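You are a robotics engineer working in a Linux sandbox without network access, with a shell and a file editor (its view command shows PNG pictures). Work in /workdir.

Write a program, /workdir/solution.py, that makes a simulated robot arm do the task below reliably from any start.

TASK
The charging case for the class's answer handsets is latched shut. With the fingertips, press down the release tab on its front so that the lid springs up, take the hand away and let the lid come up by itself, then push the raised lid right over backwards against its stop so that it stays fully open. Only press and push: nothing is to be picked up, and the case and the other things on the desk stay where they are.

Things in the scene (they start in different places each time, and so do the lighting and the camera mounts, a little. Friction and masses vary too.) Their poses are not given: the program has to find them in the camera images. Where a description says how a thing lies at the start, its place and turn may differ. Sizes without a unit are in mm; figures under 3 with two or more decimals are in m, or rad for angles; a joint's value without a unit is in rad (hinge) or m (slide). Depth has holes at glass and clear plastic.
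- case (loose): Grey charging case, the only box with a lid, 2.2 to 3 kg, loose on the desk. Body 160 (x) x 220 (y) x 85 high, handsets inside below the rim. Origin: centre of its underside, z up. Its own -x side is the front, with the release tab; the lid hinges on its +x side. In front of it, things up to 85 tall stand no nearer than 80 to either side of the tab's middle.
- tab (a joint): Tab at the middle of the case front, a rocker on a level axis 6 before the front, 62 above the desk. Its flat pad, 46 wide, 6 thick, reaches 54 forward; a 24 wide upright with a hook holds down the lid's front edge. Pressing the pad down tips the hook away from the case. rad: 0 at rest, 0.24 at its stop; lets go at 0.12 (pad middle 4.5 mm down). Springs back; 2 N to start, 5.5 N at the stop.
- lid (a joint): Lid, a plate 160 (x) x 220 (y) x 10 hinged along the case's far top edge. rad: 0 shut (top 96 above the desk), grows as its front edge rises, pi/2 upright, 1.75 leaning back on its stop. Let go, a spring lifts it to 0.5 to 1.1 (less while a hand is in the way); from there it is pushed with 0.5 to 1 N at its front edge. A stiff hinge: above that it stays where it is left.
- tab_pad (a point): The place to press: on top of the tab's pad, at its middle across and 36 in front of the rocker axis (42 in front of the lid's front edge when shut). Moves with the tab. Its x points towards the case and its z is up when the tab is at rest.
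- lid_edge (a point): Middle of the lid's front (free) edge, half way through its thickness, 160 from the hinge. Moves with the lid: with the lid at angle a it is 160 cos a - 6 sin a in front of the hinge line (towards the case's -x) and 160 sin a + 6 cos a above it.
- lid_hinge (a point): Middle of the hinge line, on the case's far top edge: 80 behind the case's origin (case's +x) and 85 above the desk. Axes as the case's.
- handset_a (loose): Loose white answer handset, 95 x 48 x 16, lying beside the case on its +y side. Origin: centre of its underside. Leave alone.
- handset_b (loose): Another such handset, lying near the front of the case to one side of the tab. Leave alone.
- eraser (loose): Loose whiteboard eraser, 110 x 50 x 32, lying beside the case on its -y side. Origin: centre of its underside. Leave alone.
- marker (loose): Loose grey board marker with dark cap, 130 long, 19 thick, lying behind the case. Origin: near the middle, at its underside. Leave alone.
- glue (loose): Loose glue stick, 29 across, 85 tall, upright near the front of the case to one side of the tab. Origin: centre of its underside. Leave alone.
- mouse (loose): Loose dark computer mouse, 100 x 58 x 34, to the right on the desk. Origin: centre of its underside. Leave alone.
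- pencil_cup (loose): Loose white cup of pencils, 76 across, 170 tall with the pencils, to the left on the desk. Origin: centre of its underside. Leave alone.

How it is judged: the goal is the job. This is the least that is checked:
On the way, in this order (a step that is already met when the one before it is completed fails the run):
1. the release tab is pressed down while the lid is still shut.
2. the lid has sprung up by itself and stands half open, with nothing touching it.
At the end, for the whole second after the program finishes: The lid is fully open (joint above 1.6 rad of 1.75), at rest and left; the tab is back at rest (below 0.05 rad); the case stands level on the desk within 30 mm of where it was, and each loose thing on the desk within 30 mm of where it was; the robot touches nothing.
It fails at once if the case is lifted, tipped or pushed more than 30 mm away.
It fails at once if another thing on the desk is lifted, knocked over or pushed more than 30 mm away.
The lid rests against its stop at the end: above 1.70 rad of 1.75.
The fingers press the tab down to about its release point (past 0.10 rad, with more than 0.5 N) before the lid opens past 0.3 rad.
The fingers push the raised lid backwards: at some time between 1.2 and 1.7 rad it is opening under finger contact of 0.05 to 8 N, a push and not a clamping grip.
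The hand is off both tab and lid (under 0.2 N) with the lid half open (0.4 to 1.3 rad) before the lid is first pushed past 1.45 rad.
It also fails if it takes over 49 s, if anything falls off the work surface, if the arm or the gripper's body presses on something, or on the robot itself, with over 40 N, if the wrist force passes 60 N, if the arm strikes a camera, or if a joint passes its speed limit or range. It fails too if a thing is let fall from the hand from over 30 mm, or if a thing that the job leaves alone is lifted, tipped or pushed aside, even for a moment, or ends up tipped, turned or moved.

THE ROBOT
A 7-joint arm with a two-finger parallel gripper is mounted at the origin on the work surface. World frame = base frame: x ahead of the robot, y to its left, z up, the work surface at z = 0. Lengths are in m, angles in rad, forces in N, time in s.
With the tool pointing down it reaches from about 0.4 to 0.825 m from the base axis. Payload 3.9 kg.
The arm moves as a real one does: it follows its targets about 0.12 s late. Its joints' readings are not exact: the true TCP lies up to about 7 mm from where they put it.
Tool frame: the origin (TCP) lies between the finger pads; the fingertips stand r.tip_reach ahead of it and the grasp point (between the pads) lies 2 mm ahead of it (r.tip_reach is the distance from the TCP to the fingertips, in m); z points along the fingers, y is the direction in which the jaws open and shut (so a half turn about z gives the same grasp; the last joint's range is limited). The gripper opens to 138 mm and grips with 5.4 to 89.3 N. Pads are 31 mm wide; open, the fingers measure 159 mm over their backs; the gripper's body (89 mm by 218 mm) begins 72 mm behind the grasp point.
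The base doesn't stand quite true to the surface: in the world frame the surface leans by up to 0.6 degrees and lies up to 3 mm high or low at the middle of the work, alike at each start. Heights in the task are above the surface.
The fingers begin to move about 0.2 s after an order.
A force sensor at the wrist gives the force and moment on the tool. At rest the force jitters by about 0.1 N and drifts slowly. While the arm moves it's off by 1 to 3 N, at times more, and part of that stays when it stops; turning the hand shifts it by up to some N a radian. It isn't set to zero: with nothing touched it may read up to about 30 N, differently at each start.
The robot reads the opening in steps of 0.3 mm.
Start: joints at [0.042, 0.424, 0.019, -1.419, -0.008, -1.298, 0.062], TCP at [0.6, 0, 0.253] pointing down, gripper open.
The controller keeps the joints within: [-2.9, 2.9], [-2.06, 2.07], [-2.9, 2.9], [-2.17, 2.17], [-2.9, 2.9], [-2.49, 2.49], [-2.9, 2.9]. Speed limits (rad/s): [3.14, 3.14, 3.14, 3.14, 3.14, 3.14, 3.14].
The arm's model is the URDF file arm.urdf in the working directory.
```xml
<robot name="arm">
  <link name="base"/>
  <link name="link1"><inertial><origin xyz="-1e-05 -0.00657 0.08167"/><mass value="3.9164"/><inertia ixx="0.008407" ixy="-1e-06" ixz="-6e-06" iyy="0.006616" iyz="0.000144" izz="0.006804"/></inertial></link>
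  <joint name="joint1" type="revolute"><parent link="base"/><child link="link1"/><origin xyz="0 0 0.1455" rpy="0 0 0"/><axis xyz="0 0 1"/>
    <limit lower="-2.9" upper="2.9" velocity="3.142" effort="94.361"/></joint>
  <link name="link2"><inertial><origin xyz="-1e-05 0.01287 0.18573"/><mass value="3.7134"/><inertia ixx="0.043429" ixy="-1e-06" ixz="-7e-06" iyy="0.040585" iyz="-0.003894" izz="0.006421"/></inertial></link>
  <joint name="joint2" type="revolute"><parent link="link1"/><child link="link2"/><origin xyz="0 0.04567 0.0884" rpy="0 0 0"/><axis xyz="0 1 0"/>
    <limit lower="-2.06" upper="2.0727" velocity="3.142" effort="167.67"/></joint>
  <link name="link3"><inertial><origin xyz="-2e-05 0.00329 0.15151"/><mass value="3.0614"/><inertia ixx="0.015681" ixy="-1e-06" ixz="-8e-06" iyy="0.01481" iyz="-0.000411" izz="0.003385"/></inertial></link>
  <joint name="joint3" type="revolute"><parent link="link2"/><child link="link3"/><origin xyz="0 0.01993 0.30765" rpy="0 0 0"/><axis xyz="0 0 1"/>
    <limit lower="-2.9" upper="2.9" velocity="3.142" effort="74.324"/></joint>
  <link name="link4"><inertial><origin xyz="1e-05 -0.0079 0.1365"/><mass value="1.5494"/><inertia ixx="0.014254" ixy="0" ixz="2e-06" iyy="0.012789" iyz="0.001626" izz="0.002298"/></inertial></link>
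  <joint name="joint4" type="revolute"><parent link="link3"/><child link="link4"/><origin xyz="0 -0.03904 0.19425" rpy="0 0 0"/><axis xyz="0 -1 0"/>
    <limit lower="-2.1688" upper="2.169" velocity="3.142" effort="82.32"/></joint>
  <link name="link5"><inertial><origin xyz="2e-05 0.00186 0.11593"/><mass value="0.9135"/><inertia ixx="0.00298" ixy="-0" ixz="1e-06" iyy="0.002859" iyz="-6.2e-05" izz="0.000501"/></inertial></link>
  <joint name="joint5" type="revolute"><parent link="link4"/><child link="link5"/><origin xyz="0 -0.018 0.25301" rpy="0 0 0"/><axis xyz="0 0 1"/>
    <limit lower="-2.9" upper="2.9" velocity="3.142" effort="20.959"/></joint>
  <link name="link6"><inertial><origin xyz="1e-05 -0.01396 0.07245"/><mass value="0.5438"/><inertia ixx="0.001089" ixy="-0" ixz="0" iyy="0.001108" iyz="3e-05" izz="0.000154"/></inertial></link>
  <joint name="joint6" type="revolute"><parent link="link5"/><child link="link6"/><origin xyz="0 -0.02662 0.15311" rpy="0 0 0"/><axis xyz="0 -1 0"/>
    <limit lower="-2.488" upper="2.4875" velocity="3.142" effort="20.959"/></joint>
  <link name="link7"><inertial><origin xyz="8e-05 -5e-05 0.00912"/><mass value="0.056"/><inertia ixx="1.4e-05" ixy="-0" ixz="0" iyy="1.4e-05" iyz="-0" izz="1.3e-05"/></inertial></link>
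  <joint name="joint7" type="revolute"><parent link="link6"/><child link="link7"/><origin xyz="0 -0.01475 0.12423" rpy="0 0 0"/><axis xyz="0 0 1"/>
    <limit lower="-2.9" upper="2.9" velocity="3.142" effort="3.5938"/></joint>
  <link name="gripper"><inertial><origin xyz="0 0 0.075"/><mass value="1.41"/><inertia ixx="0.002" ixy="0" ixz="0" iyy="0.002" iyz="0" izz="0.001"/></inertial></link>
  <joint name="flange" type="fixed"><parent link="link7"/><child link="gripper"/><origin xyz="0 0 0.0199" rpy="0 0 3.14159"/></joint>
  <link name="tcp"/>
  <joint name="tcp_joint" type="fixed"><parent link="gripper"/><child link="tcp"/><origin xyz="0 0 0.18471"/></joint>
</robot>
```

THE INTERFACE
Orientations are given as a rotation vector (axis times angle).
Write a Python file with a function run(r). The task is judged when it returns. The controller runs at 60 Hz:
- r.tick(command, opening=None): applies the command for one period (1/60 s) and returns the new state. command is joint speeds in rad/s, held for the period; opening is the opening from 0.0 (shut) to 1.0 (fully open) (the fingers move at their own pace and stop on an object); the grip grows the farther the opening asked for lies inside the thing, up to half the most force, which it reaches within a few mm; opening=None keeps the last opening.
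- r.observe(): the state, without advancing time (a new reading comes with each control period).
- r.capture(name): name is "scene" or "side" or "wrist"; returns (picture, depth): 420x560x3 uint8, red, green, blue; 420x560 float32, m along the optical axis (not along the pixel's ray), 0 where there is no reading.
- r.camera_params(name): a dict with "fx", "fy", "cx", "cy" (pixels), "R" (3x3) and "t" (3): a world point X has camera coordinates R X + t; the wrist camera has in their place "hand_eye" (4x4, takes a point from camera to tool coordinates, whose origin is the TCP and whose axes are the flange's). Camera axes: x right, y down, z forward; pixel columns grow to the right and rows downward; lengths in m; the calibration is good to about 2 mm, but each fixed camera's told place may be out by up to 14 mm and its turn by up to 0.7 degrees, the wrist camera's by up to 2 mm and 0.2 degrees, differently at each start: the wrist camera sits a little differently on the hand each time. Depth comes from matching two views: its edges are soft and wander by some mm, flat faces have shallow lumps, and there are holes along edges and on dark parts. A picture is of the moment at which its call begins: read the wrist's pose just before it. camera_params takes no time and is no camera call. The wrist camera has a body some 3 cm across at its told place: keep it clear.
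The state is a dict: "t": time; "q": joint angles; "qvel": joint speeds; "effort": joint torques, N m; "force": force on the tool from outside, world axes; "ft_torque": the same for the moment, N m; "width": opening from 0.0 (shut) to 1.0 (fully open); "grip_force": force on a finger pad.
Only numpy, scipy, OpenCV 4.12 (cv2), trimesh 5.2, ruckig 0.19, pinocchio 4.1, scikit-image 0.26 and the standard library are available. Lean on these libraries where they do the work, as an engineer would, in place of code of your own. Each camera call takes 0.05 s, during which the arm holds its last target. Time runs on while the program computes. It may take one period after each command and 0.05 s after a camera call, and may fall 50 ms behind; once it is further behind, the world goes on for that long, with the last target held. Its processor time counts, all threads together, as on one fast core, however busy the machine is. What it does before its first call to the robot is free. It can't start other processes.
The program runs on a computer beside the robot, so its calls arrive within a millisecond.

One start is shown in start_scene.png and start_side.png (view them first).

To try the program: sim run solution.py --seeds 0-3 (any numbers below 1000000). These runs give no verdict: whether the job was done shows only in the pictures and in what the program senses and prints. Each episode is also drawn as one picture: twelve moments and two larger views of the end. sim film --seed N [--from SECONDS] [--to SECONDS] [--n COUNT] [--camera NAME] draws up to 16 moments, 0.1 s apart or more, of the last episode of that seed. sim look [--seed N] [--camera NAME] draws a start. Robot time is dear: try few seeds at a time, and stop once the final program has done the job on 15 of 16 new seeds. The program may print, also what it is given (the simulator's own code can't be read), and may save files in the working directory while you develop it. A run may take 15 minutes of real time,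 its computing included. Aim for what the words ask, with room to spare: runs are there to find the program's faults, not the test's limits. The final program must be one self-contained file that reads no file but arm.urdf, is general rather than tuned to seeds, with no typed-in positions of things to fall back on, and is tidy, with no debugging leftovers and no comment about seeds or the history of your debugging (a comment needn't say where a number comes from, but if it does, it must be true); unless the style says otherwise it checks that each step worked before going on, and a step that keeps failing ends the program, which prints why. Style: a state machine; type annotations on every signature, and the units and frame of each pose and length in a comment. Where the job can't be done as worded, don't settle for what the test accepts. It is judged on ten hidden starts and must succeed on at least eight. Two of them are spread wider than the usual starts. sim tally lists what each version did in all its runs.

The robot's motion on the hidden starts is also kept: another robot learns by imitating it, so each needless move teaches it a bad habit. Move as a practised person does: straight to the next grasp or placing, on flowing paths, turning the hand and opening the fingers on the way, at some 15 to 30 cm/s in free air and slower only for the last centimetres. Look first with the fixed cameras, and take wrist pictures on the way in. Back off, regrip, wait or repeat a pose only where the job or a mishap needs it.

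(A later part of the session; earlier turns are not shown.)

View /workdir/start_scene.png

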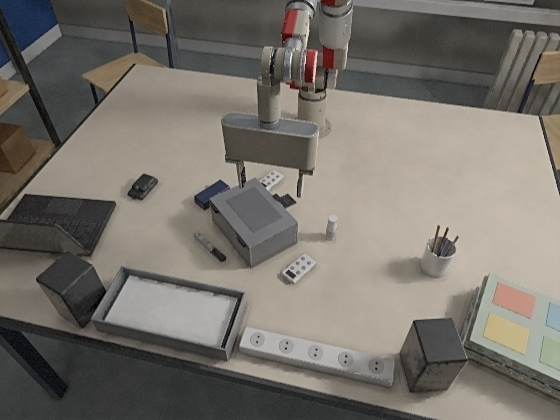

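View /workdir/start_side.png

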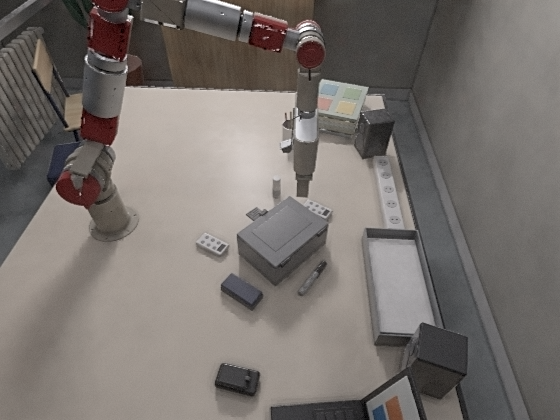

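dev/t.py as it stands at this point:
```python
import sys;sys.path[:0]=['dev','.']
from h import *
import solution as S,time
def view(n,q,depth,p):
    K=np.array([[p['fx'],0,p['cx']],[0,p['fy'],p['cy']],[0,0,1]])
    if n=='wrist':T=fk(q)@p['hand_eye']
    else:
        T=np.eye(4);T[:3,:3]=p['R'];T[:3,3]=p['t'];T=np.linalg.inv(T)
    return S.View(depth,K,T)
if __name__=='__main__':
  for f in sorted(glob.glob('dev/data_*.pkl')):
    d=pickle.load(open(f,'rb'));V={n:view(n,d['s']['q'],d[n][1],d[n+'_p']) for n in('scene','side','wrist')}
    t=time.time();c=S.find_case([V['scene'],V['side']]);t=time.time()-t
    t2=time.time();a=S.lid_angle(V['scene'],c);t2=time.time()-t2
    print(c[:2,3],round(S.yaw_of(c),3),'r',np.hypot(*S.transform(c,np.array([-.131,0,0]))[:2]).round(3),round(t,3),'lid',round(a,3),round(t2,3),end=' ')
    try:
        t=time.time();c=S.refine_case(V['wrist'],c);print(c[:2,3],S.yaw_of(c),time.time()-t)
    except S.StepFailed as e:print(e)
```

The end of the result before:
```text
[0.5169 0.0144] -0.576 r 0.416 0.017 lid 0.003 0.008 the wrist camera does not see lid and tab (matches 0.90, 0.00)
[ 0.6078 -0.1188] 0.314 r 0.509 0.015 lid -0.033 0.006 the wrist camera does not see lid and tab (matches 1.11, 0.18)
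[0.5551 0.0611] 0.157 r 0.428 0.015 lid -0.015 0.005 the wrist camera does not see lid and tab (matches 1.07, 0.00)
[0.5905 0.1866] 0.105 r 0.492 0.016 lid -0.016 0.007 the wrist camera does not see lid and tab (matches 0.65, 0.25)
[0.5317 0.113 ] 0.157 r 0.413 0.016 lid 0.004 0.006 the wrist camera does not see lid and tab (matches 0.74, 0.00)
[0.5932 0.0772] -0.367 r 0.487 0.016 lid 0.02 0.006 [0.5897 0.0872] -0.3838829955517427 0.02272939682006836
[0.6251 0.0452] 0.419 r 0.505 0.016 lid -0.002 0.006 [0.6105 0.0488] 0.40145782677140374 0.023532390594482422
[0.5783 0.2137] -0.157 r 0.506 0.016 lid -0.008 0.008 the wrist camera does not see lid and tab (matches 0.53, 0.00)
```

```bash
cd /workdir; cat solution.py dev/tail.py > trial.py; sim run trial.py --seeds 0-1; ls pics
```

```text
seed 0: ran (10.84 s, 0.06 s of it while the program computed)
  peaks (forces smoothed over 0.04 s; joint_speed as a share of its limit): {'wrist_N': 22.27, 'joint_speed': 0.42}
  printed:
    lid 3.6833 0.7899387395542886
    lid 3.8333 0.7833128317158408
    lid 3.9833 0.7776957767650002
    lid 4.1333 0.784838446533652
    lid 4.2833 0.7789145346765259
    lid 4.4333 0.7873357244419472
    lid 4.5833 0.7801841352123409
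    lid 4.7333 0.7836603447032631
    lid 4.8833 0.7925036145177113
    lid 5.0333 0.7782157492377063
    lid 5.1833 0.8041766962301014
    lid 5.3333 0.7778343102192965
    stop True
    lid 1.781467709358096
    [('locate', 0.0), ('approach', 0.1), ('press', 1.87), ('let_rise', 3.07), ('push', 5.43), ('withdraw', 8.67)] 9.4833 [ 0.5088  0.0185 -0.0069] -0.576
    dev/log_97041.pkl
seed 1: ran (11.12 s, 0.06 s of it while the program computed)
  peaks (forces smoothed over 0.04 s; joint_speed as a share of its limit): {'wrist_N': 19.72, 'joint_speed': 0.2}
  printed:
    lid 3.8333 0.7296358360375482
    lid 3.9833 0.7243563740238018
    lid 4.1333 0.7463023730545227
    lid 4.2833 0.7438724855383356
    lid 4.4333 0.731029131587447
    lid 4.5833 0.7451140050954632
    lid 4.7333 0.7339173192941718
    lid 4.8833 0.7395584573547831
    lid 5.0333 0.7478421295874873
    lid 5.1833 0.7272374455842696
    lid 5.3333 0.7455654990390688
    lid 5.4833 0.7494019622400143
    stop True
    lid 1.7475836558446822
    [('locate', 0.0), ('approach', 0.1), ('press', 1.9), ('let_rise', 3.22), ('push', 5.58), ('withdraw', 8.93)] 9.7667 [ 0.5722  0.1925 -0.0052] 0.175
    dev/log_80622.pkl
seed 0 drawn, picture: /workdir/pics/film_10_0.png
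seed 1 drawn, picture: /workdir/pics/film_10_1.png
2 run
film_10_0.png
film_10_1.png
```

```bash
cd /workdir; python3 -c "import matplotlib" ; cat > dev/p.py <<'E'
import sys;sys.path[:0]=['dev','.']
from t import *
def load(f):
    L=pickle.load(open(f,'rb'));C=L['case'];Ci=np.linalg.inv(C)
    t=np.array([o['t'] for o,_,_ in L['ticks']]);F=np.array([o['force'] for o,_,_ in L['ticks']]);F=(F-F[0])@C[:3,:3]
    P=np.array([(Ci@fk(o['q'])@[0,0,.014,1])[:3] for o,_,_ in L['ticks']]);Q=S.transform(Ci,np.array([x for _,_,x in L['ticks']]))
    return L,t,F,P,Q
if __name__=='__main__':
    L,t,F,P,Q=load(sys.argv[1]);a,b,s=float(sys.argv[2]),float(sys.argv[3]),int(sys.argv[4])
    np.set_printoptions(precision=1,suppress=True,floatmode='fixed')
    for i in np.nonzero((t>=a)&(t<=b))[0][::s]:print('%.2f'%t[i],Q[i]*1e3,P[i]*1e3,' '.join('%6.2f'%f for f in F[i]),'w%.2f'%L['ticks'][i][0]['width'])
E
python3 dev/p.py dev/log_97041.pkl 0 1.8 6; python3 dev/p.py dev/log_97041.pkl 1.8 3.4 2;  python3 dev/p.py dev/log_97041.pkl 5.4 7.7 5; python3 dev/p.py dev/log_97041.pkl 7.7 9 2
```

View /workdir/pics/film_10_0.png

```text
0.12 [ 81.0  41.5 245.3] [ 81.1  41.6 245.4]   0.00   0.00   0.00 w1.00
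0.22 [ 76.5  40.6 245.3] [ 81.2  41.3 245.9]  -0.26  -0.12  -0.88 w1.00
0.32 [ 64.0  38.2 244.9] [ 81.5  40.5 248.9]   1.45   1.01   2.60 w0.99
0.42 [ 43.8  34.3 243.6] [ 70.9  32.1 247.8]   0.60  -0.62  -0.49 w0.85
0.52 [ 17.1  29.2 240.8] [ 52.4  25.9 247.1]   1.18  -0.20  -0.24 w0.66
0.62 [-10.1  24.0 236.4] [ 25.2  24.5 244.5]  -0.30  -0.07  -0.19 w0.46
0.72 [-36.9  18.8 230.4] [ -3.7  22.4 240.6]  -0.29  -0.81   0.12 w0.26
0.82 [-63.2  13.7 222.2] [-31.8  19.4 234.7]  -1.30  -0.27   0.72 w0.07
0.92 [-88.4   8.7 211.1] [-57.7  13.5 226.6]   0.30  -0.57  -0.55 w0.01
1.02 [-109.6    4.6  196.1] [-84.3   7.9 215.3]  -0.83  -0.35   0.81 w0.00
1.12 [-120.7    2.3  180.4] [-104.3    4.2  200.8]  -2.03   0.25   0.01 w0.00
1.27 [-123.3    1.8  166.1] [-117.4   -0.1  181.1]  -1.43  -1.02  -1.06 w0.00
1.37 [-124.9    1.4  148.3] [-116.7    1.1  170.7]  -0.62   1.29  -0.17 w0.00
1.47 [-127.0    1.0  130.4] [-117.3    0.2  154.4]   0.50  -0.05   0.11 w0.00
1.57 [-129.0    0.6  112.6] [-120.5   -1.3  136.7]  -0.22  -0.39   0.03 w0.00
1.67 [-130.4    0.2   94.6] [-122.8   -1.0  118.8]   0.54  -0.01  -0.00 w0.00
1.77 [-131.0    0.0   80.0] [-123.8   -0.4  101.0]  -0.54   0.38  -1.31 w0.00
1.80 [-131.0    0.0   76.9] [-123.6    0.2   95.6]  -0.43  -0.27  -1.12 w0.00
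1.83 [-131.0    0.0   74.6] [-123.0    1.1   90.8]   1.38   1.33  -2.15 w0.00
1.87 [-131.0    0.0   73.3] [-123.0    1.2   87.0]   1.26   1.18  -0.52 w0.00
1.90 [-131.0    0.0   72.7] [-123.6    0.6   83.5]   0.62   0.45  -0.70 w0.00
1.93 [-131.0    0.0   72.0] [-124.4   -0.2   80.6]   0.38   0.33  -0.96 w0.00
1.97 [-131.0    0.0   71.3] [-124.9   -0.8   78.5]   0.45  -0.09  -0.92 w0.00
2.00 [-131.0   -0.0   70.7] [-125.1   -1.2   76.9]   0.36  -0.10  -0.30 w0.00
2.03 [-131.0   -0.0   70.0] [-125.2   -1.5   75.6]   0.49   0.57  -0.31 w0.00
2.07 [-131.0    0.0   69.3] [-125.5   -1.8   74.4]   0.48  -0.13  -0.63 w0.00
2.10 [-131.0    0.0   69.0] [-125.8   -2.1   73.3]   0.02  -0.14  -0.19 w0.00
2.13 [-131.0    0.0   68.3] [-126.0   -2.4   72.3]   0.04   0.00  -0.44 w0.00
2.17 [-131.0    0.0   67.7] [-126.1   -2.6   71.4]  -0.09  -0.11  -0.52 w0.00
2.20 [-131.0    0.0   67.0] [-126.2   -2.8   70.6]  -0.19  -0.24  -0.19 w0.00
2.23 [-131.0    0.0   66.3] [-126.3   -3.0   69.7]  -0.20   0.13  -0.25 w0.00
2.27 [-131.0    0.0   65.7] [-126.4   -3.2   68.9]  -0.08  -0.15   0.10 w0.00
2.30 [-131.0    0.0   65.0] [-126.5   -3.3   68.1]  -0.37   0.13  -0.05 w0.00
2.33 [-131.0    0.0   64.3] [-126.6   -3.4   67.3]  -0.03   0.52  -0.21 w0.00
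2.37 [-131.0    0.0   63.7] [-126.6   -3.4   66.7]  -0.63  -0.07   1.93 w0.00
2.40 [-131.0    0.0   63.0] [-126.6   -3.4   66.0]  -0.49  -0.04   2.45 w0.00
2.43 [-131.0    0.0   62.3] [-126.7   -3.4   65.4]  -0.42  -0.33   2.89 w0.00
2.47 [-131.0    0.0   61.7] [-126.7   -3.4   64.7]  -0.46  -0.07   3.25 w0.00
2.50 [-131.0    0.0   61.0] [-126.7   -3.4   64.0]  -0.64  -0.49   3.83 w0.00
2.53 [-131.0    0.0   60.3] [-126.7   -3.4   63.3]  -1.06  -0.85   4.29 w0.00
2.57 [-131.0    0.0   59.7] [-126.7   -3.4   62.7]  -0.34  -0.50   4.61 w0.00
2.60 [-131.0    0.0   59.0] [-126.6   -3.4   62.0]  -0.53  -0.50   4.90 w0.00
2.63 [-131.0    0.0   58.3] [-126.6   -3.4   61.3]  -0.62  -0.39   5.35 w0.00
2.67 [-131.0    0.0   57.7] [-126.5   -3.4   60.7]  -0.44  -0.45   5.55 w0.00
2.70 [-131.0    0.0   57.0] [-126.5   -3.4   60.1]  -0.49  -0.26   5.70 w0.00
2.73 [-131.0    0.0   56.3] [-126.4   -3.4   59.4]  -0.37  -0.43   5.97 w0.00
2.77 [-131.0    0.0   55.7] [-126.3   -3.5   58.9]  -0.57   0.11  10.35 w0.00
2.80 [-131.0    0.0   55.3] [-126.3   -3.5   58.8]  -0.23   0.15  14.42 w0.00
2.83 [-131.0    0.0   55.3] [-126.3   -3.5   58.6]  -0.51   0.28  18.28 w0.00
2.87 [-131.0    0.0   55.3] [-126.3   -3.5   58.5]  -0.71   0.19  21.13 w0.00
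2.90 [-131.0    0.0   55.3] [-126.3   -3.5   58.4]  -0.36   0.41  21.38 w0.00
2.93 [-131.0    0.0   55.3] [-126.3   -3.5   58.4]  -0.46   0.46  22.01 w0.00
2.97 [-131.0    0.0   55.3] [-126.3   -3.5   58.4]  -0.71   0.47  22.42 w0.00
3.00 [-131.0    0.0   55.3] [-126.3   -3.5   58.4]  -0.33   0.17  22.02 w0.00
3.03 [-131.0    0.0   55.3] [-126.3   -3.5   58.4]  -0.42   0.31  21.88 w0.00
3.07 [-131.0    0.0   55.3] [-126.3   -3.5   58.4]  -0.60   0.35  22.12 w0.00
3.10 [-131.0    0.0   55.6] [-126.3   -3.5   58.4]  -0.58   0.60  22.12 w0.00
3.13 [-131.0    0.0   56.7] [-126.3   -3.5   58.4]  -0.71   0.49  21.90 w0.00
3.17 [-131.0    0.0   58.7] [-126.3   -3.5   58.4]  -0.78   0.40  21.80 w0.00
3.20 [-131.0    0.0   61.6] [-126.3   -3.5   58.4]  -0.48   0.28  21.89 w0.00
3.23 [-131.0    0.0   65.3] [-126.3   -3.5   58.6]   0.01   0.09  15.21 w0.00
3.27 [-131.0    0.0   70.0] [-126.4   -3.4   59.2]   0.06  -0.31   5.00 w0.00
3.30 [-131.0   -0.0   75.6] [-126.5   -3.5   61.0]  -0.25   0.86   2.48 w0.00
3.33 [-131.0    0.0   82.0] [-126.7   -3.6   64.1]   0.40   0.89   0.72 w0.00
3.37 [-131.0    0.0   89.1] [-126.8   -3.5   68.4]   1.78  -0.17  -0.89 w0.00
3.40 [-131.0    0.0   95.4] [-127.3   -4.0   73.4]   0.26  -0.51  -1.09 w0.00
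5.40 [-131.0    0.0  115.0] [-127.2   -3.8  115.4]   0.01   0.01  -0.43 w0.00
5.48 [-130.4    0.0  115.4] [-127.2   -3.8  115.4]   0.17   0.05  -0.27 w0.00
5.57 [-125.7    0.0  118.2] [-127.2   -3.8  115.7]  -0.51  -0.38  -0.90 w0.00
5.65 [-115.9    0.0  123.5] [-124.1   -4.3  118.4]  -1.11  -0.05  -0.28 w0.00
5.73 [-101.1   -0.0  131.2] [-115.6   -4.8  123.4]  -0.49  -0.29  -0.16 w0.00
5.82 [-82.8   0.0 141.0] [-100.8   -4.1  133.0]  -0.61  -0.49   0.81 w0.00
5.90 [-69.2   0.0 150.0] [-83.0  -3.7 142.7]   0.88  -0.90   0.55 w0.00
5.98 [-61.3   0.0 157.4] [-66.0  -3.8 152.1]   2.09   1.97   0.21 w0.00
6.07 [-58.2   0.0 161.6] [-54.3  -7.9 159.8]   2.44  -0.14   0.90 w0.00
6.15 [-54.7   0.0 166.3] [-50.1 -11.1 164.3]   1.09  -0.98   0.08 w0.00
6.23 [-51.0  -0.0 170.8] [-49.9 -10.1 167.9]   0.50  -1.28   0.11 w0.00
6.32 [-47.2   0.0 175.2] [-49.1  -5.4 171.5]  -0.47   0.17  -0.09 w0.00
6.40 [-43.1   0.0 179.7] [-47.3  -1.7 175.6]  -1.80   2.09  -0.40 w0.00
6.48 [-35.7   0.0 186.8] [-42.0  -3.3 179.9]  -0.73  -0.06  -0.73 w0.00
6.57 [-25.5   0.0 195.4] [-35.3  -3.7 186.3]  -1.60  -0.14  -1.00 w0.00
6.65 [-14.5   0.0 203.0] [-25.0  -4.0 194.4]   0.35   0.30  -0.24 w0.00
6.73 [ -3.0   0.0 209.6] [-14.3  -4.2 201.9]  -0.08  -0.28   0.13 w0.00
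6.82 [  9.1  -0.0 215.2] [ -3.0  -4.3 208.6]   0.10   0.02  -0.37 w0.00
6.90 [ 21.7   0.0 219.8] [  8.9  -4.4 214.4]  -0.51  -0.32   1.26 w0.00
6.98 [ 34.5   0.0 223.2] [ 21.2  -4.5 219.1]  -0.31   0.28   0.18 w0.00
7.07 [ 47.7   0.0 225.5] [ 33.9  -4.4 222.7]  -0.50   0.05   0.29 w0.00
7.15 [ 60.9   0.0 226.6] [ 46.8  -4.3 225.1]  -0.34   0.77   0.70 w0.00
7.23 [ 72.5   0.0 226.6] [ 59.8  -4.2 226.5]  -0.50   1.22   0.08 w0.00
7.32 [ 78.6   0.0 226.2] [ 72.2  -4.3 226.6]   0.33   0.58   0.41 w0.00
7.40 [ 80.0  -0.0 226.0] [ 81.3  -4.9 226.3]   1.03   1.12   0.69 w0.00
7.48 [ 81.3   0.0 225.9] [ 84.0  -8.0 226.3]   0.08   0.52  -0.16 w0.00
7.57 [ 82.5  -0.0 225.7] [ 85.4  -9.8 226.3]   0.02   0.48  -0.07 w0.00
7.65 [ 83.8  -0.0 225.6] [ 85.7  -9.8 226.4]  -0.38  -0.26   0.00 w0.00
7.70 [ 84.3  -0.0 225.5] [ 86.2  -9.2 226.3]  -0.15  -0.06  -0.25 w0.00
7.73 [ 84.8  -0.0 225.4] [ 86.5  -8.9 226.2]  -0.47   0.01   0.02 w0.00
7.77 [ 85.3   0.0 225.4] [ 86.9  -8.7 226.2]  -0.35  -0.31  -0.10 w0.00
7.80 [ 85.8  -0.0 225.3] [ 87.4  -8.4 226.1]  -0.17   0.02  -0.11 w0.00
7.83 [ 86.2  -0.0 225.2] [ 87.8  -8.0 226.0]  -0.34  -0.34   0.15 w0.00
7.87 [ 86.7   0.0 225.1] [ 88.1  -7.7 226.0]  -0.19  -0.32   0.16 w0.00
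7.90 [ 87.2   0.0 225.0] [ 88.5  -7.3 225.9]  -0.56  -0.04   0.07 w0.00
7.93 [ 87.7   0.0 225.0] [ 89.0  -7.0 225.8]  -0.27   0.07  -0.02 w0.00
7.97 [ 88.2   0.0 224.9] [ 89.5  -6.8 225.7]  -0.37  -0.47  -0.01 w0.00
8.00 [ 88.7   0.0 224.8] [ 90.0  -6.7 225.6]  -0.46  -0.48   0.09 w0.00
8.03 [ 89.2   0.0 224.7] [ 90.5  -6.6 225.5]  -0.27  -0.75  -0.03 w0.00
8.07 [ 89.7   0.0 224.6] [ 91.0  -6.5 225.5]  -0.48  -0.35   0.14 w0.00
8.10 [ 90.2  -0.0 224.5] [ 91.6  -6.4 225.4]  -0.27   0.04   0.33 w0.00
8.13 [ 90.7  -0.0 224.4] [ 92.1  -6.4 225.3]  -0.17  -0.47  -0.20 w0.00
8.17 [ 91.2   0.0 224.3] [ 92.7  -6.3 225.2]  -0.64  -0.44   0.15 w0.00
8.20 [ 91.7   0.0 224.2] [ 93.3  -6.3 225.1]  -0.30  -0.43   0.06 w0.00
8.23 [ 92.1   0.0 224.1] [ 93.8  -6.3 225.0]  -0.31  -0.43   0.40 w0.00
8.27 [ 92.6  -0.0 224.0] [ 94.4  -6.3 224.9]  -0.51  -0.38   0.12 w0.00
8.30 [ 93.1   0.0 223.9] [ 94.9  -6.3 224.8]  -0.15  -0.47   0.05 w0.00
8.33 [ 93.6   0.0 223.8] [ 95.5  -6.3 224.7]   0.10  -1.05   0.33 w0.00
8.37 [ 94.1   0.0 223.7] [ 95.6  -6.3 224.6]  -2.26  -0.99   1.97 w0.00
8.40 [ 94.3  -0.0 223.6] [ 95.7  -6.3 224.6]  -3.44  -1.81   2.82 w0.00
8.43 [ 94.3  -0.0 223.6] [ 95.7  -6.2 224.5]  -4.06  -2.91   3.92 w0.00
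8.47 [ 94.3  -0.0 223.6] [ 95.7  -6.1 224.5]  -4.71  -2.51   4.14 w0.00
8.50 [ 94.3  -0.0 223.6] [ 95.7  -6.1 224.5]  -4.81  -2.47   4.42 w0.00
8.53 [ 94.3  -0.0 223.6] [ 95.7  -6.1 224.5]  -5.33  -2.59   4.75 w0.00
8.57 [ 94.3  -0.0 223.6] [ 95.7  -6.1 224.5]  -5.24  -2.64   4.72 w0.00
8.60 [ 94.3  -0.0 223.6] [ 95.7  -6.1 224.5]  -5.15  -2.98   4.73 w0.00
8.63 [ 94.3  -0.0 223.6] [ 95.7  -6.1 224.5]  -5.08  -2.99   4.38 w0.00
8.67 [ 94.3  -0.0 223.6] [ 95.7  -6.1 224.5]  -5.19  -3.07   4.58 w0.00
8.70 [ 94.2   0.0 223.7] [ 95.7  -6.1 224.5]  -5.17  -2.74   4.58 w0.00
8.73 [ 93.2   0.0 224.3] [ 95.7  -6.1 224.5]  -4.99  -2.80   4.66 w0.00
8.77 [ 91.5  -0.0 225.3] [ 95.7  -6.1 224.5]  -5.01  -2.84   4.41 w0.00
8.80 [ 89.0   0.0 226.8] [ 95.7  -6.1 224.5]  -4.66  -2.72   4.44 w0.00
8.83 [ 85.7  -0.0 228.7] [ 95.7  -6.1 224.5]  -4.00  -2.85   3.70 w0.00
8.87 [ 81.7   0.0 231.1] [ 95.6  -6.1 224.8]  -2.27  -2.09  -2.12 w0.00
8.90 [ 77.0  -0.0 234.0] [ 95.6  -6.0 225.8]   0.42   0.27  -2.26 w0.00
8.93 [ 71.4   0.0 237.3] [ 95.4  -5.4 227.8]   0.75  -2.24  -1.26 w0.00
8.97 [ 66.1   0.0 240.4] [ 92.3  -4.4 231.0]   3.20  -1.39   1.74 w0.00
9.00 [ 61.5  -0.0 243.1] [ 86.2  -3.9 234.1]   1.09  -0.22   0.36 w0.00
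Traceback (most recent call last):
  File "<string>", line 1, in <module>
    import matplotlib
ModuleNotFoundError: No module named 'matplotlib'
```

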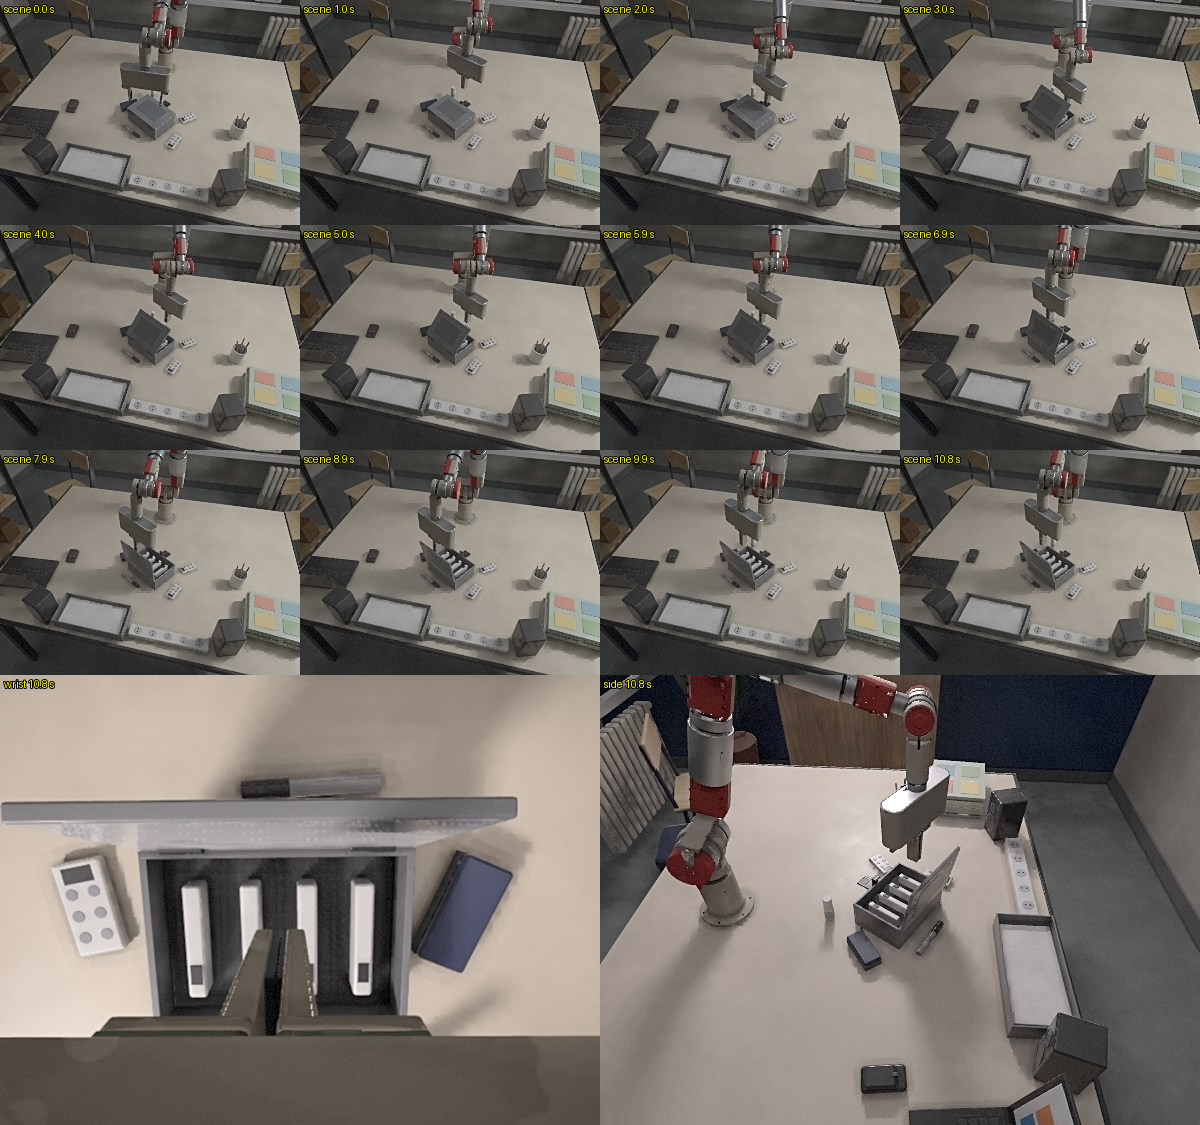

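```bash
cd /workdir; cat > dev/j.py <<'E'
import sys;sys.path[:0]=['dev','.']
from p import *
ims=[]
for f in sys.argv[1:]:
    L,t,F,P,Q=load(f);q=np.array([o['q'] for o,_,_ in L['ticks']]);c=L['caps'][0][1]['q']+np.cumsum([c for _,c,_ in L['ticks']],0)/60
    np.set_printoptions(precision=1,suppress=True,floatmode='fixed',linewidth=200)
    for i in range(0,len(t),20):print('%.2f'%t[i],(q[i]-c[max(i-7,0)])*1e3,(P[i]-Q[max(i-7,0)])*1e3,np.round(q[i],2))
    row=[]
    for n,o,(im,dp),p in L['caps']:
        if n!='wrist':continue
        v=view(n,o['q'],dp,p);im=cv2.resize(im[:,:,::-1],None,fx=1.5,fy=1.5);T=np.linalg.inv(v.pose)@L['case']
        def poly(X):
            u=S.transform(T,np.array(X))@v.intrinsics.T;u=(u[:,:2]/u[:,2:]+.5)*1.5-.5;cv2.polylines(im,[np.int32(u*16)],True,(0,0,255),1,cv2.LINE_AA,4)
        if not row:
            poly([[-.08,-.11,.096],[-.08,.11,.096],[.08,.11,.096],[.08,-.11,.096]]);poly([[-.14,-.023,.065],[-.14,.023,.065],[-.086,.023,.065],[-.086,-.023,.065]])
        else:
            a=1.75;e=lambda k,y:[.08-.16*np.cos(a)+k*np.sin(a),y,.085+.16*np.sin(a)+k*np.cos(a)]
            poly([e(.001,-.11),e(.001,.11),e(.011,.11),e(.011,-.11)]);poly([[-.08,-.11,.085],[-.08,.11,.085],[.08,.11,.085],[.08,-.11,.085]])
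        row.append(im)
    ims.append(np.hstack([row[0],row[-1]]))
cv2.imwrite('dev/h.png',np.vstack(ims))
E
python3 dev/j.py dev/log_97041.pkl dev/log_80622.pkl;  python3 dev/p.py dev/log_80622.pkl 2.1 3.0 2; python3 dev/p.py dev/log_80622.pkl 8.2 8.9 2; sim film --seed 0 --from 2.3 --to 3.4 --n 12 --camera side
```

View /workdir/dev/h.png

```text
0.12 [-4.2  0.5  1.3  1.6  5.2 -1.2 -4.5] [0.0 0.0 0.1] [ 0.1  0.4  0.0 -1.4 -0.0 -1.3  0.1]
0.45 [-10.3  -2.3  -7.2   2.9  -4.0   3.8   5.0] [ 5.0 -8.4  2.8] [ 0.1  0.4  0.0 -1.5 -0.0 -1.3  0.1]
0.78 [-1.7 -2.2 -1.1  7.7 -5.0  1.1 -1.4] [ 0.6 -0.3  3.2] [ 0.2  0.2 -0.0 -1.7  0.0 -1.2  0.4]
1.12 [ -4.7  -1.3  -2.6  11.1  -3.7  -7.0 -11.9] [ 2.4 -1.0  2.1] [ 0.3  0.1 -0.1 -1.9  0.0 -1.1  0.8]
1.50 [-3.2 -8.7 -9.1  6.7 -5.3 -0.5 -0.3] [ 7.1 -1.6  3.2] [ 0.3  0.2 -0.1 -2.0  0.0 -0.9  0.9]
1.83 [  0.1 -11.4  -9.5   6.4  -5.4   2.3   0.9] [7.8 0.9 4.5] [ 0.3  0.3 -0.0 -2.1  0.0 -0.8  0.9]
2.17 [-3.2 -3.1 -7.4  1.8 -3.5  0.5 -1.4] [ 4.9 -2.6  1.7] [ 0.3  0.3 -0.0 -2.1  0.0 -0.8  0.8]
2.50 [-4.2 -0.7 -6.8  1.3 -3.1 -0.4 -2.2] [ 4.3 -3.4  0.7] [ 0.3  0.3 -0.0 -2.1  0.0 -0.8  0.8]
2.83 [-4.4 -2.3 -7.1  3.3 -3.8 -4.6 -2.3] [ 4.7 -3.5  1.9] [ 0.3  0.4 -0.0 -2.1  0.0 -0.8  0.8]
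3.17 [-4.2 -3.9 -7.2  3.8 -3.9 -6.3 -2.2] [ 4.7 -3.5  3.1] [ 0.3  0.4 -0.0 -2.1  0.0 -0.8  0.8]
3.50 [-11.8  10.3  -1.5  -1.0   0.8   5.4 -10.9] [ 3.5 -4.1 -1.4] [ 0.3  0.3 -0.0 -2.1  0.0 -0.8  0.8]
3.93 [-4.8  2.2 -5.5 -4.7 -2.1  0.8 -4.2] [ 1.5 -5.8 -2.0] [ 0.3  0.2 -0.0 -2.1  0.0 -0.9  0.9]
4.47 [-4.3 -0.0 -6.6 -0.1 -2.9  0.3 -2.6] [ 3.7 -4.0  0.3] [ 0.3  0.2 -0.0 -2.1  0.0 -0.9  0.9]
4.95 [-4.3 -0.1 -6.7  0.3 -2.9  0.3 -2.5] [ 3.8 -3.8  0.4] [ 0.3  0.2 -0.0 -2.1  0.0 -0.9  0.9]
5.43 [-4.3 -0.1 -6.7  0.3 -2.9  0.3 -2.5] [ 3.8 -3.8  0.4] [ 0.3  0.2 -0.0 -2.1  0.0 -0.9  0.9]
5.77 [-5.0 -0.3 -6.2  4.6 -2.1 -9.7 -5.2] [ 5.7 -4.5  3.2] [ 0.3  0.2 -0.0 -2.0  0.0 -0.9  0.8]
6.10 [-10.1  -8.1 -14.5  -3.1  -4.6   6.9   1.1] [ 9.3 -9.6  4.5] [ 0.2  0.2 -0.1 -1.9  0.0 -1.0  0.8]
6.43 [ 2.8 -1.2 -6.0  0.5 -3.2 -1.3 -3.1] [ 2.1 -2.2  1.9] [ 0.2  0.2 -0.0 -1.9  0.0 -1.0  0.7]
6.77 [-1.3  0.5 -6.9  0.6 -2.6 -1.4 -3.2] [ 4.7 -4.3  1.7] [ 0.1  0.3 -0.0 -1.8  0.0 -1.1  0.7]
7.10 [-1.3  0.5 -6.8  0.0 -1.4 -1.3 -2.9] [ 4.5 -4.4  0.6] [ 0.1  0.3 -0.0 -1.6  0.0 -1.2  0.6]
7.43 [-4.7 -1.6 -7.2 -3.2 -1.6  5.5 -2.5] [ 4.1 -6.2  0.1] [ 0.0  0.4 -0.0 -1.5  0.0 -1.2  0.6]
7.77 [-7.5 -0.2 -6.8  0.1 -3.1 -3.7 -2.8] [ 3.2 -8.7  0.6] [ 0.0  0.4 -0.0 -1.5  0.0 -1.2  0.6]
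8.10 [-4.2 -0.1 -6.7  0.3 -2.8 -1.4 -2.5] [ 3.1 -6.4  0.5] [ 0.0  0.4 -0.0 -1.5  0.0 -1.2  0.6]
8.43 [-2.8 -0.7 -6.8 -0.3 -2.9 -2.3  1.3] [ 2.3 -6.2  0.7] [ 0.0  0.4 -0.0 -1.5  0.0 -1.2  0.6]
8.77 [-1.9 -1.0 -7.0 -0.5 -2.9 -3.6  5.3] [ 1.4 -6.1  0.9] [ 0.0  0.4 -0.0 -1.5  0.0 -1.2  0.6]
9.10 [-2.5  5.2 -5.8  7.0 -3.7 -2.6 -1.1] [ 2.5 -3.6  1.5] [ 0.0  0.4 -0.0 -1.5  0.0 -1.3  0.6]
0.12 [-4.3  0.4  1.3  1.5  5.3 -1.1 -4.6] [0.1 0.0 0.1] [ 0.1  0.4  0.0 -1.4 -0.0 -1.3  0.1]
0.45 [ -9.0  -1.9 -15.0   2.8  -2.6   2.3   0.6] [ -2.4 -11.5   2.8] [ 0.1  0.4  0.0 -1.5 -0.0 -1.3  0.1]
0.78 [ 1.9 -1.4 -7.3  6.2 -0.4  0.8 -0.8] [0.5 1.3 2.4] [ 0.2  0.3  0.0 -1.6 -0.0 -1.2  0.2]
1.12 [-0.4 -1.3 -8.7  7.6  0.5 -5.9 -2.9] [ 0.2 -1.0  1.0] [ 0.3  0.3  0.1 -1.8 -0.0 -1.1  0.3]
1.50 [-1.2 -7.6 -5.5  3.2 -2.5  5.2 -1.3] [ 3.9 -2.9  2.1] [ 0.4  0.3  0.1 -1.9 -0.0 -1.0  0.3]
1.83 [-1.9 -7.3 -4.4  6.0 -2.1 -7.0  2.5] [ 2.6 -3.1  2.7] [ 0.4  0.3  0.1 -2.0 -0.0 -0.8  0.3]
2.17 [-3.0 -2.8 -5.2  1.9 -3.0 -1.3 -1.5] [ 1.9 -4.4  1.8] [ 0.4  0.4  0.1 -2.0 -0.0 -0.8  0.3]
2.50 [-4.0 -0.4 -6.4  0.8 -2.8 -0.6 -2.5] [ 1.2 -5.6  0.4] [ 0.4  0.4  0.1 -2.0 -0.0 -0.8  0.3]
2.83 [-4.9 -0.6 -6.2  0.9 -2.5 -0.4 -9.7] [ 1.4 -5.9  0.5] [ 0.4  0.4  0.1 -2.0 -0.0 -0.7  0.3]
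3.17 [-4.6 -3.3 -6.5  2.8 -2.7 -4.8 -9.8] [ 1.7 -5.9  2.7] [ 0.4  0.4  0.1 -2.0 -0.0 -0.7  0.3]
3.50 [-3.8  5.3 -6.5 -4.7 -5.3 10.3 -8.4] [ 0.7 -6.2 -1.2] [ 0.4  0.4  0.1 -2.0 -0.0 -0.8  0.3]
3.88 [-6.1  6.1 -7.6 -6.7 -5.6  7.4 -6.2] [-0.9 -8.5 -3.8] [ 0.4  0.3  0.1 -1.9 -0.0 -0.9  0.3]
4.37 [-5.6  0.3 -7.7 -0.3 -3.2  0.7 -3.1] [ 1.0 -7.2  0.1] [ 0.4  0.3  0.1 -1.9 -0.0 -0.9  0.3]
4.90 [-4.4 -0.1 -7.7  0.2 -3.0  0.1 -2.5] [ 1.1 -6.5  0.4] [ 0.4  0.3  0.1 -1.9 -0.0 -0.9  0.3]
5.38 [-4.6 -0.1 -6.9  0.3 -2.9 -0.0 -2.4] [ 1.1 -6.2  0.4] [ 0.4  0.3  0.1 -1.9 -0.0 -0.9  0.3]
5.77 [ -3.7  -1.7  -6.7   3.2  -2.7 -11.1  -1.5] [-0.1 -6.2  2.6] [ 0.4  0.3  0.1 -1.9 -0.0 -0.9  0.3]
6.10 [ 0.6 -8.5 -6.6 -2.6  1.3  5.1 -0.5] [ 3.8 -2.5  5.5] [ 0.3  0.4  0.1 -1.8 -0.0 -1.0  0.3]
6.43 [-5.7 -3.1 -6.3  0.0 -0.8 -1.6 -1.9] [ 1.1 -6.8  2.9] [ 0.3  0.4  0.1 -1.7 -0.0 -1.1  0.2]
6.77 [ 3.0  0.6 -6.1  1.9 -2.3 -6.2 -2.4] [ 0.9 -2.6  2.4] [ 0.3  0.4  0.1 -1.6 -0.0 -1.1  0.2]
7.10 [ 2.9  0.4 -6.3  0.3 -2.0 -4.5 -2.3] [ 1.1 -2.7  1.1] [ 0.3  0.5  0.1 -1.4 -0.1 -1.3  0.2]
7.43 [ 3.0 -0.7 -6.5 -1.9 -1.9 -3.1 -2.1] [ 0.8 -2.7  0.1] [ 0.3  0.6  0.1 -1.2 -0.1 -1.3  0.2]
7.77 [-0.5 -0.3 -6.5 -0.6 -2.1 -5.2 -2.4] [-1.4 -5.1  0.3] [ 0.3  0.6  0.1 -1.2 -0.1 -1.4  0.2]
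8.10 [-4.2 -0.2 -6.6  0.3 -2.8 -1.1 -2.6] [ 0.7 -7.7  0.6] [ 0.3  0.6  0.1 -1.2 -0.1 -1.4  0.2]
8.43 [-4.7 -0.1 -6.7  0.5 -3.0 -0.3 -2.5] [ 1.1 -8.0  0.6] [ 0.3  0.6  0.1 -1.2 -0.1 -1.4  0.2]
8.77 [-4.3 -1.5 -6.9 -1.0 -2.2 -4.0 -2.4] [-1.1 -8.0  1.1] [ 0.3  0.6  0.1 -1.1 -0.1 -1.4  0.2]
9.10 [-4.8  1.4 -6.1  2.6 -2.8 -5.0 -2.4] [-0.5 -8.0  0.7] [ 0.3  0.6  0.1 -1.1 -0.1 -1.4  0.2]
9.43 [-15.1   8.4  -2.5  10.4  -7.0  -2.7  -2.5] [  3.8 -13.1  -0.0] [ 0.3  0.5  0.1 -1.2 -0.1 -1.4  0.2]
2.10 [-131.0    0.0   69.3] [-128.9   -3.8   74.2]   0.09   0.16   0.18 w0.00
2.13 [-131.0   -0.0   68.7] [-129.0   -4.2   73.1]  -0.41   0.47  -0.06 w0.00
2.17 [-131.0   -0.0   68.0] [-129.1   -4.4   72.1]   0.05   0.32  -0.36 w0.00
2.20 [-131.0   -0.0   67.3] [-129.3   -4.6   71.2]   0.09   0.18  -0.43 w0.00
2.23 [-131.0    0.0   66.7] [-129.3   -4.8   70.3]   0.43   0.07  -0.18 w0.00
2.27 [-131.0    0.0   66.0] [-129.4   -4.9   69.4]   0.26   0.11   0.23 w0.00
2.30 [-131.0    0.0   65.3] [-129.5   -5.1   68.5]   0.39   0.43  -0.05 w0.00
2.33 [-131.0   -0.0   64.7] [-129.6   -5.2   67.7]  -0.20   0.20   0.12 w0.00
2.37 [-131.0    0.0   64.0] [-129.7   -5.3   66.9]   0.23   0.20  -0.12 w0.00
2.40 [-131.0    0.0   63.3] [-129.7   -5.5   66.1]  -0.16   0.22   0.35 w0.00
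2.43 [-131.0    0.0   62.7] [-129.7   -5.5   65.4]  -0.41   0.22  -0.01 w0.00
2.47 [-131.0    0.0   62.0] [-129.8   -5.6   64.7]  -0.26   0.13   1.03 w0.00
2.50 [-131.0    0.0   61.3] [-129.8   -5.6   64.1]  -0.65   0.68   2.26 w0.00
2.53 [-131.0    0.0   60.7] [-129.8   -5.7   63.5]  -0.95   0.93   2.88 w0.00
2.57 [-131.0   -0.0   60.0] [-129.8   -5.7   62.8]  -1.20   0.99   2.76 w0.00
2.60 [-131.0    0.0   59.3] [-129.9   -5.7   62.1]  -1.20   0.87   3.11 w0.00
2.63 [-131.0    0.0   58.7] [-129.9   -5.7   61.5]  -1.27   0.92   3.83 w0.00
2.67 [-131.0    0.0   58.0] [-129.8   -5.7   60.8]  -1.36   1.02   4.21 w0.00
2.70 [-131.0    0.0   57.3] [-129.8   -5.8   60.1]  -1.58   1.13   4.60 w0.00
2.73 [-131.0   -0.0   56.7] [-129.8   -5.8   59.4]  -1.84   1.34   4.66 w0.00
2.77 [-131.0   -0.0   56.0] [-129.7   -5.8   58.8]  -1.77   1.40   5.14 w0.00
2.80 [-131.0   -0.0   55.3] [-129.7   -5.9   58.1]  -1.72   1.54   5.49 w0.00
2.83 [-131.0    0.0   54.7] [-129.6   -5.9   57.5]  -1.52   1.77   5.56 w0.00
2.87 [-131.0    0.0   54.0] [-129.5   -5.9   56.8]  -1.65   1.95   6.03 w0.00
2.90 [-131.0    0.0   53.4] [-129.5   -5.9   56.2]  -1.85   1.66   7.19 w0.00
2.93 [-131.0    0.0   53.1] [-129.4   -5.9   56.0]  -3.71   1.75  13.00 w0.00
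2.97 [-131.0    0.0   53.1] [-129.4   -5.9   55.9]  -4.28   1.78  15.50 w0.00
3.00 [-131.0    0.0   53.1] [-129.4   -5.9   55.8]  -5.25   1.95  18.16 w0.00
8.20 [ 89.2   0.0 224.7] [ 88.4  -7.9 225.6]  -0.27   1.00   0.14 w0.00
8.23 [ 89.7   0.0 224.6] [ 88.9  -7.9 225.5]  -0.42   1.01   0.04 w0.00
8.27 [ 90.2   0.0 224.5] [ 89.4  -7.9 225.4]  -0.76   0.72   0.09 w0.00
8.30 [ 90.7   0.0 224.4] [ 90.0  -8.0 225.3]  -0.77   0.78   0.69 w0.00
8.33 [ 91.2   0.0 224.3] [ 90.5  -8.0 225.2]  -0.61   0.52   0.48 w0.00
8.37 [ 91.7  -0.0 224.2] [ 91.0  -8.0 225.1]  -0.96   0.55   0.81 w0.00
8.40 [ 92.1   0.0 224.1] [ 91.5  -8.0 225.0]  -0.39   0.54   0.66 w0.00
8.43 [ 92.6   0.0 224.0] [ 92.0  -8.0 224.9]  -0.50   0.87   0.36 w0.00
8.47 [ 93.1   0.0 223.9] [ 92.5  -8.0 224.8]  -0.59   0.51   0.39 w0.00
8.50 [ 93.6   0.0 223.8] [ 93.0  -8.0 224.7]  -0.30   0.57   0.60 w0.00
8.53 [ 94.1  -0.0 223.7] [ 93.5  -8.0 224.6]  -0.80   0.57   0.66 w0.00
8.57 [ 94.6  -0.0 223.6] [ 94.0  -8.1 224.5]  -0.86   0.58   0.48 w0.00
8.60 [ 95.1   0.0 223.5] [ 94.5  -8.1 224.4]  -0.48   0.94   0.64 w0.00
8.63 [ 95.6   0.0 223.3] [ 94.5  -8.1 224.4]  -2.31   0.73   2.22 w0.00
8.67 [ 95.8   0.0 223.3] [ 94.6  -8.1 224.4]  -3.53   0.69   2.58 w0.00
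8.70 [ 95.8   0.0 223.3] [ 94.7  -8.1 224.3]  -4.57   0.58   3.96 w0.00
8.73 [ 95.8   0.0 223.3] [ 94.7  -8.0 224.3]  -5.11   0.43   4.07 w0.00
8.77 [ 95.8   0.0 223.3] [ 94.7  -8.0 224.3]  -5.74   0.13   4.76 w0.00
8.80 [ 95.8   0.0 223.3] [ 94.7  -8.0 224.3]  -6.46   0.41   4.65 w0.00
8.83 [ 95.8   0.0 223.3] [ 94.8  -8.0 224.3]  -6.51   0.47   5.11 w0.00
8.87 [ 95.8   0.0 223.3] [ 94.8  -8.0 224.3]  -6.57   0.37   5.10 w0.00
8.90 [ 95.8   0.0 223.3] [ 94.8  -8.0 224.3]  -6.34   0.44   5.13 w0.00
picture: /workdir/pics/part_0_0.png
```

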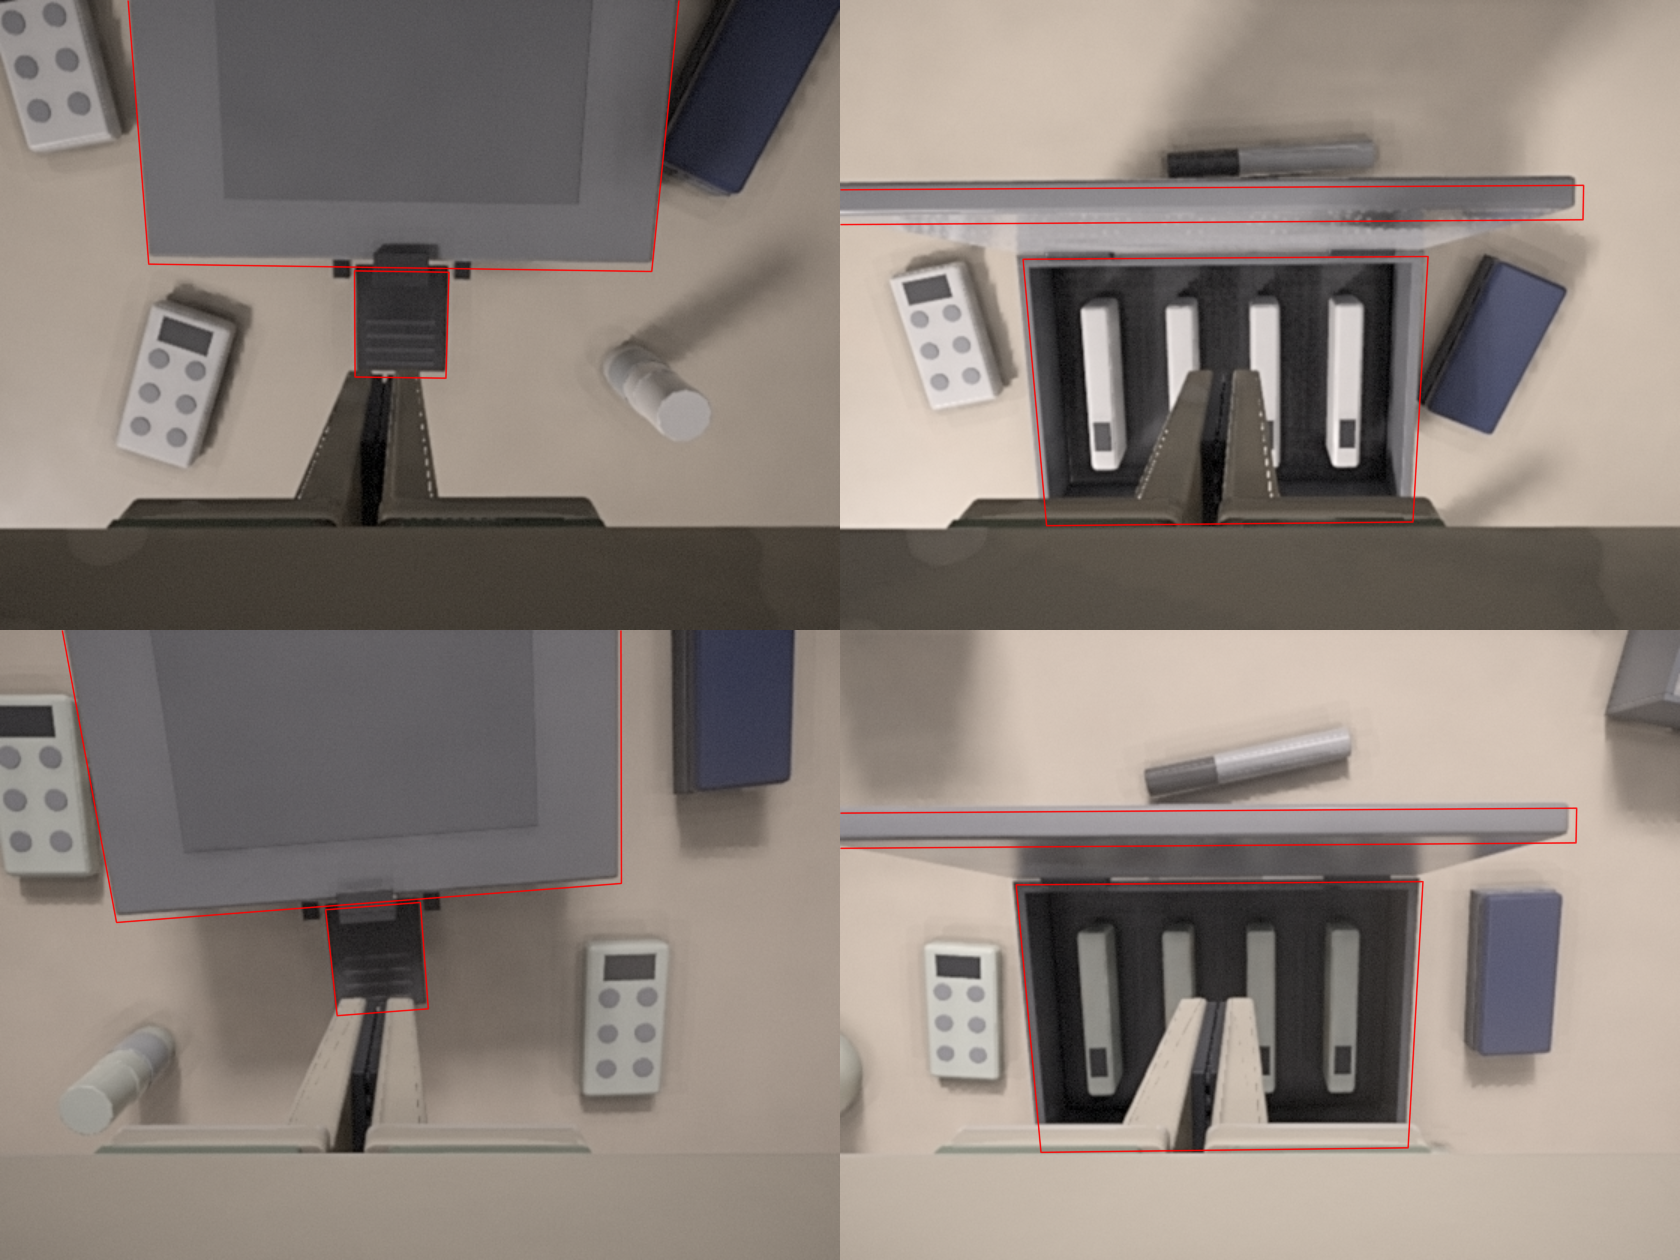

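View /workdir/pics/part_0_0.png

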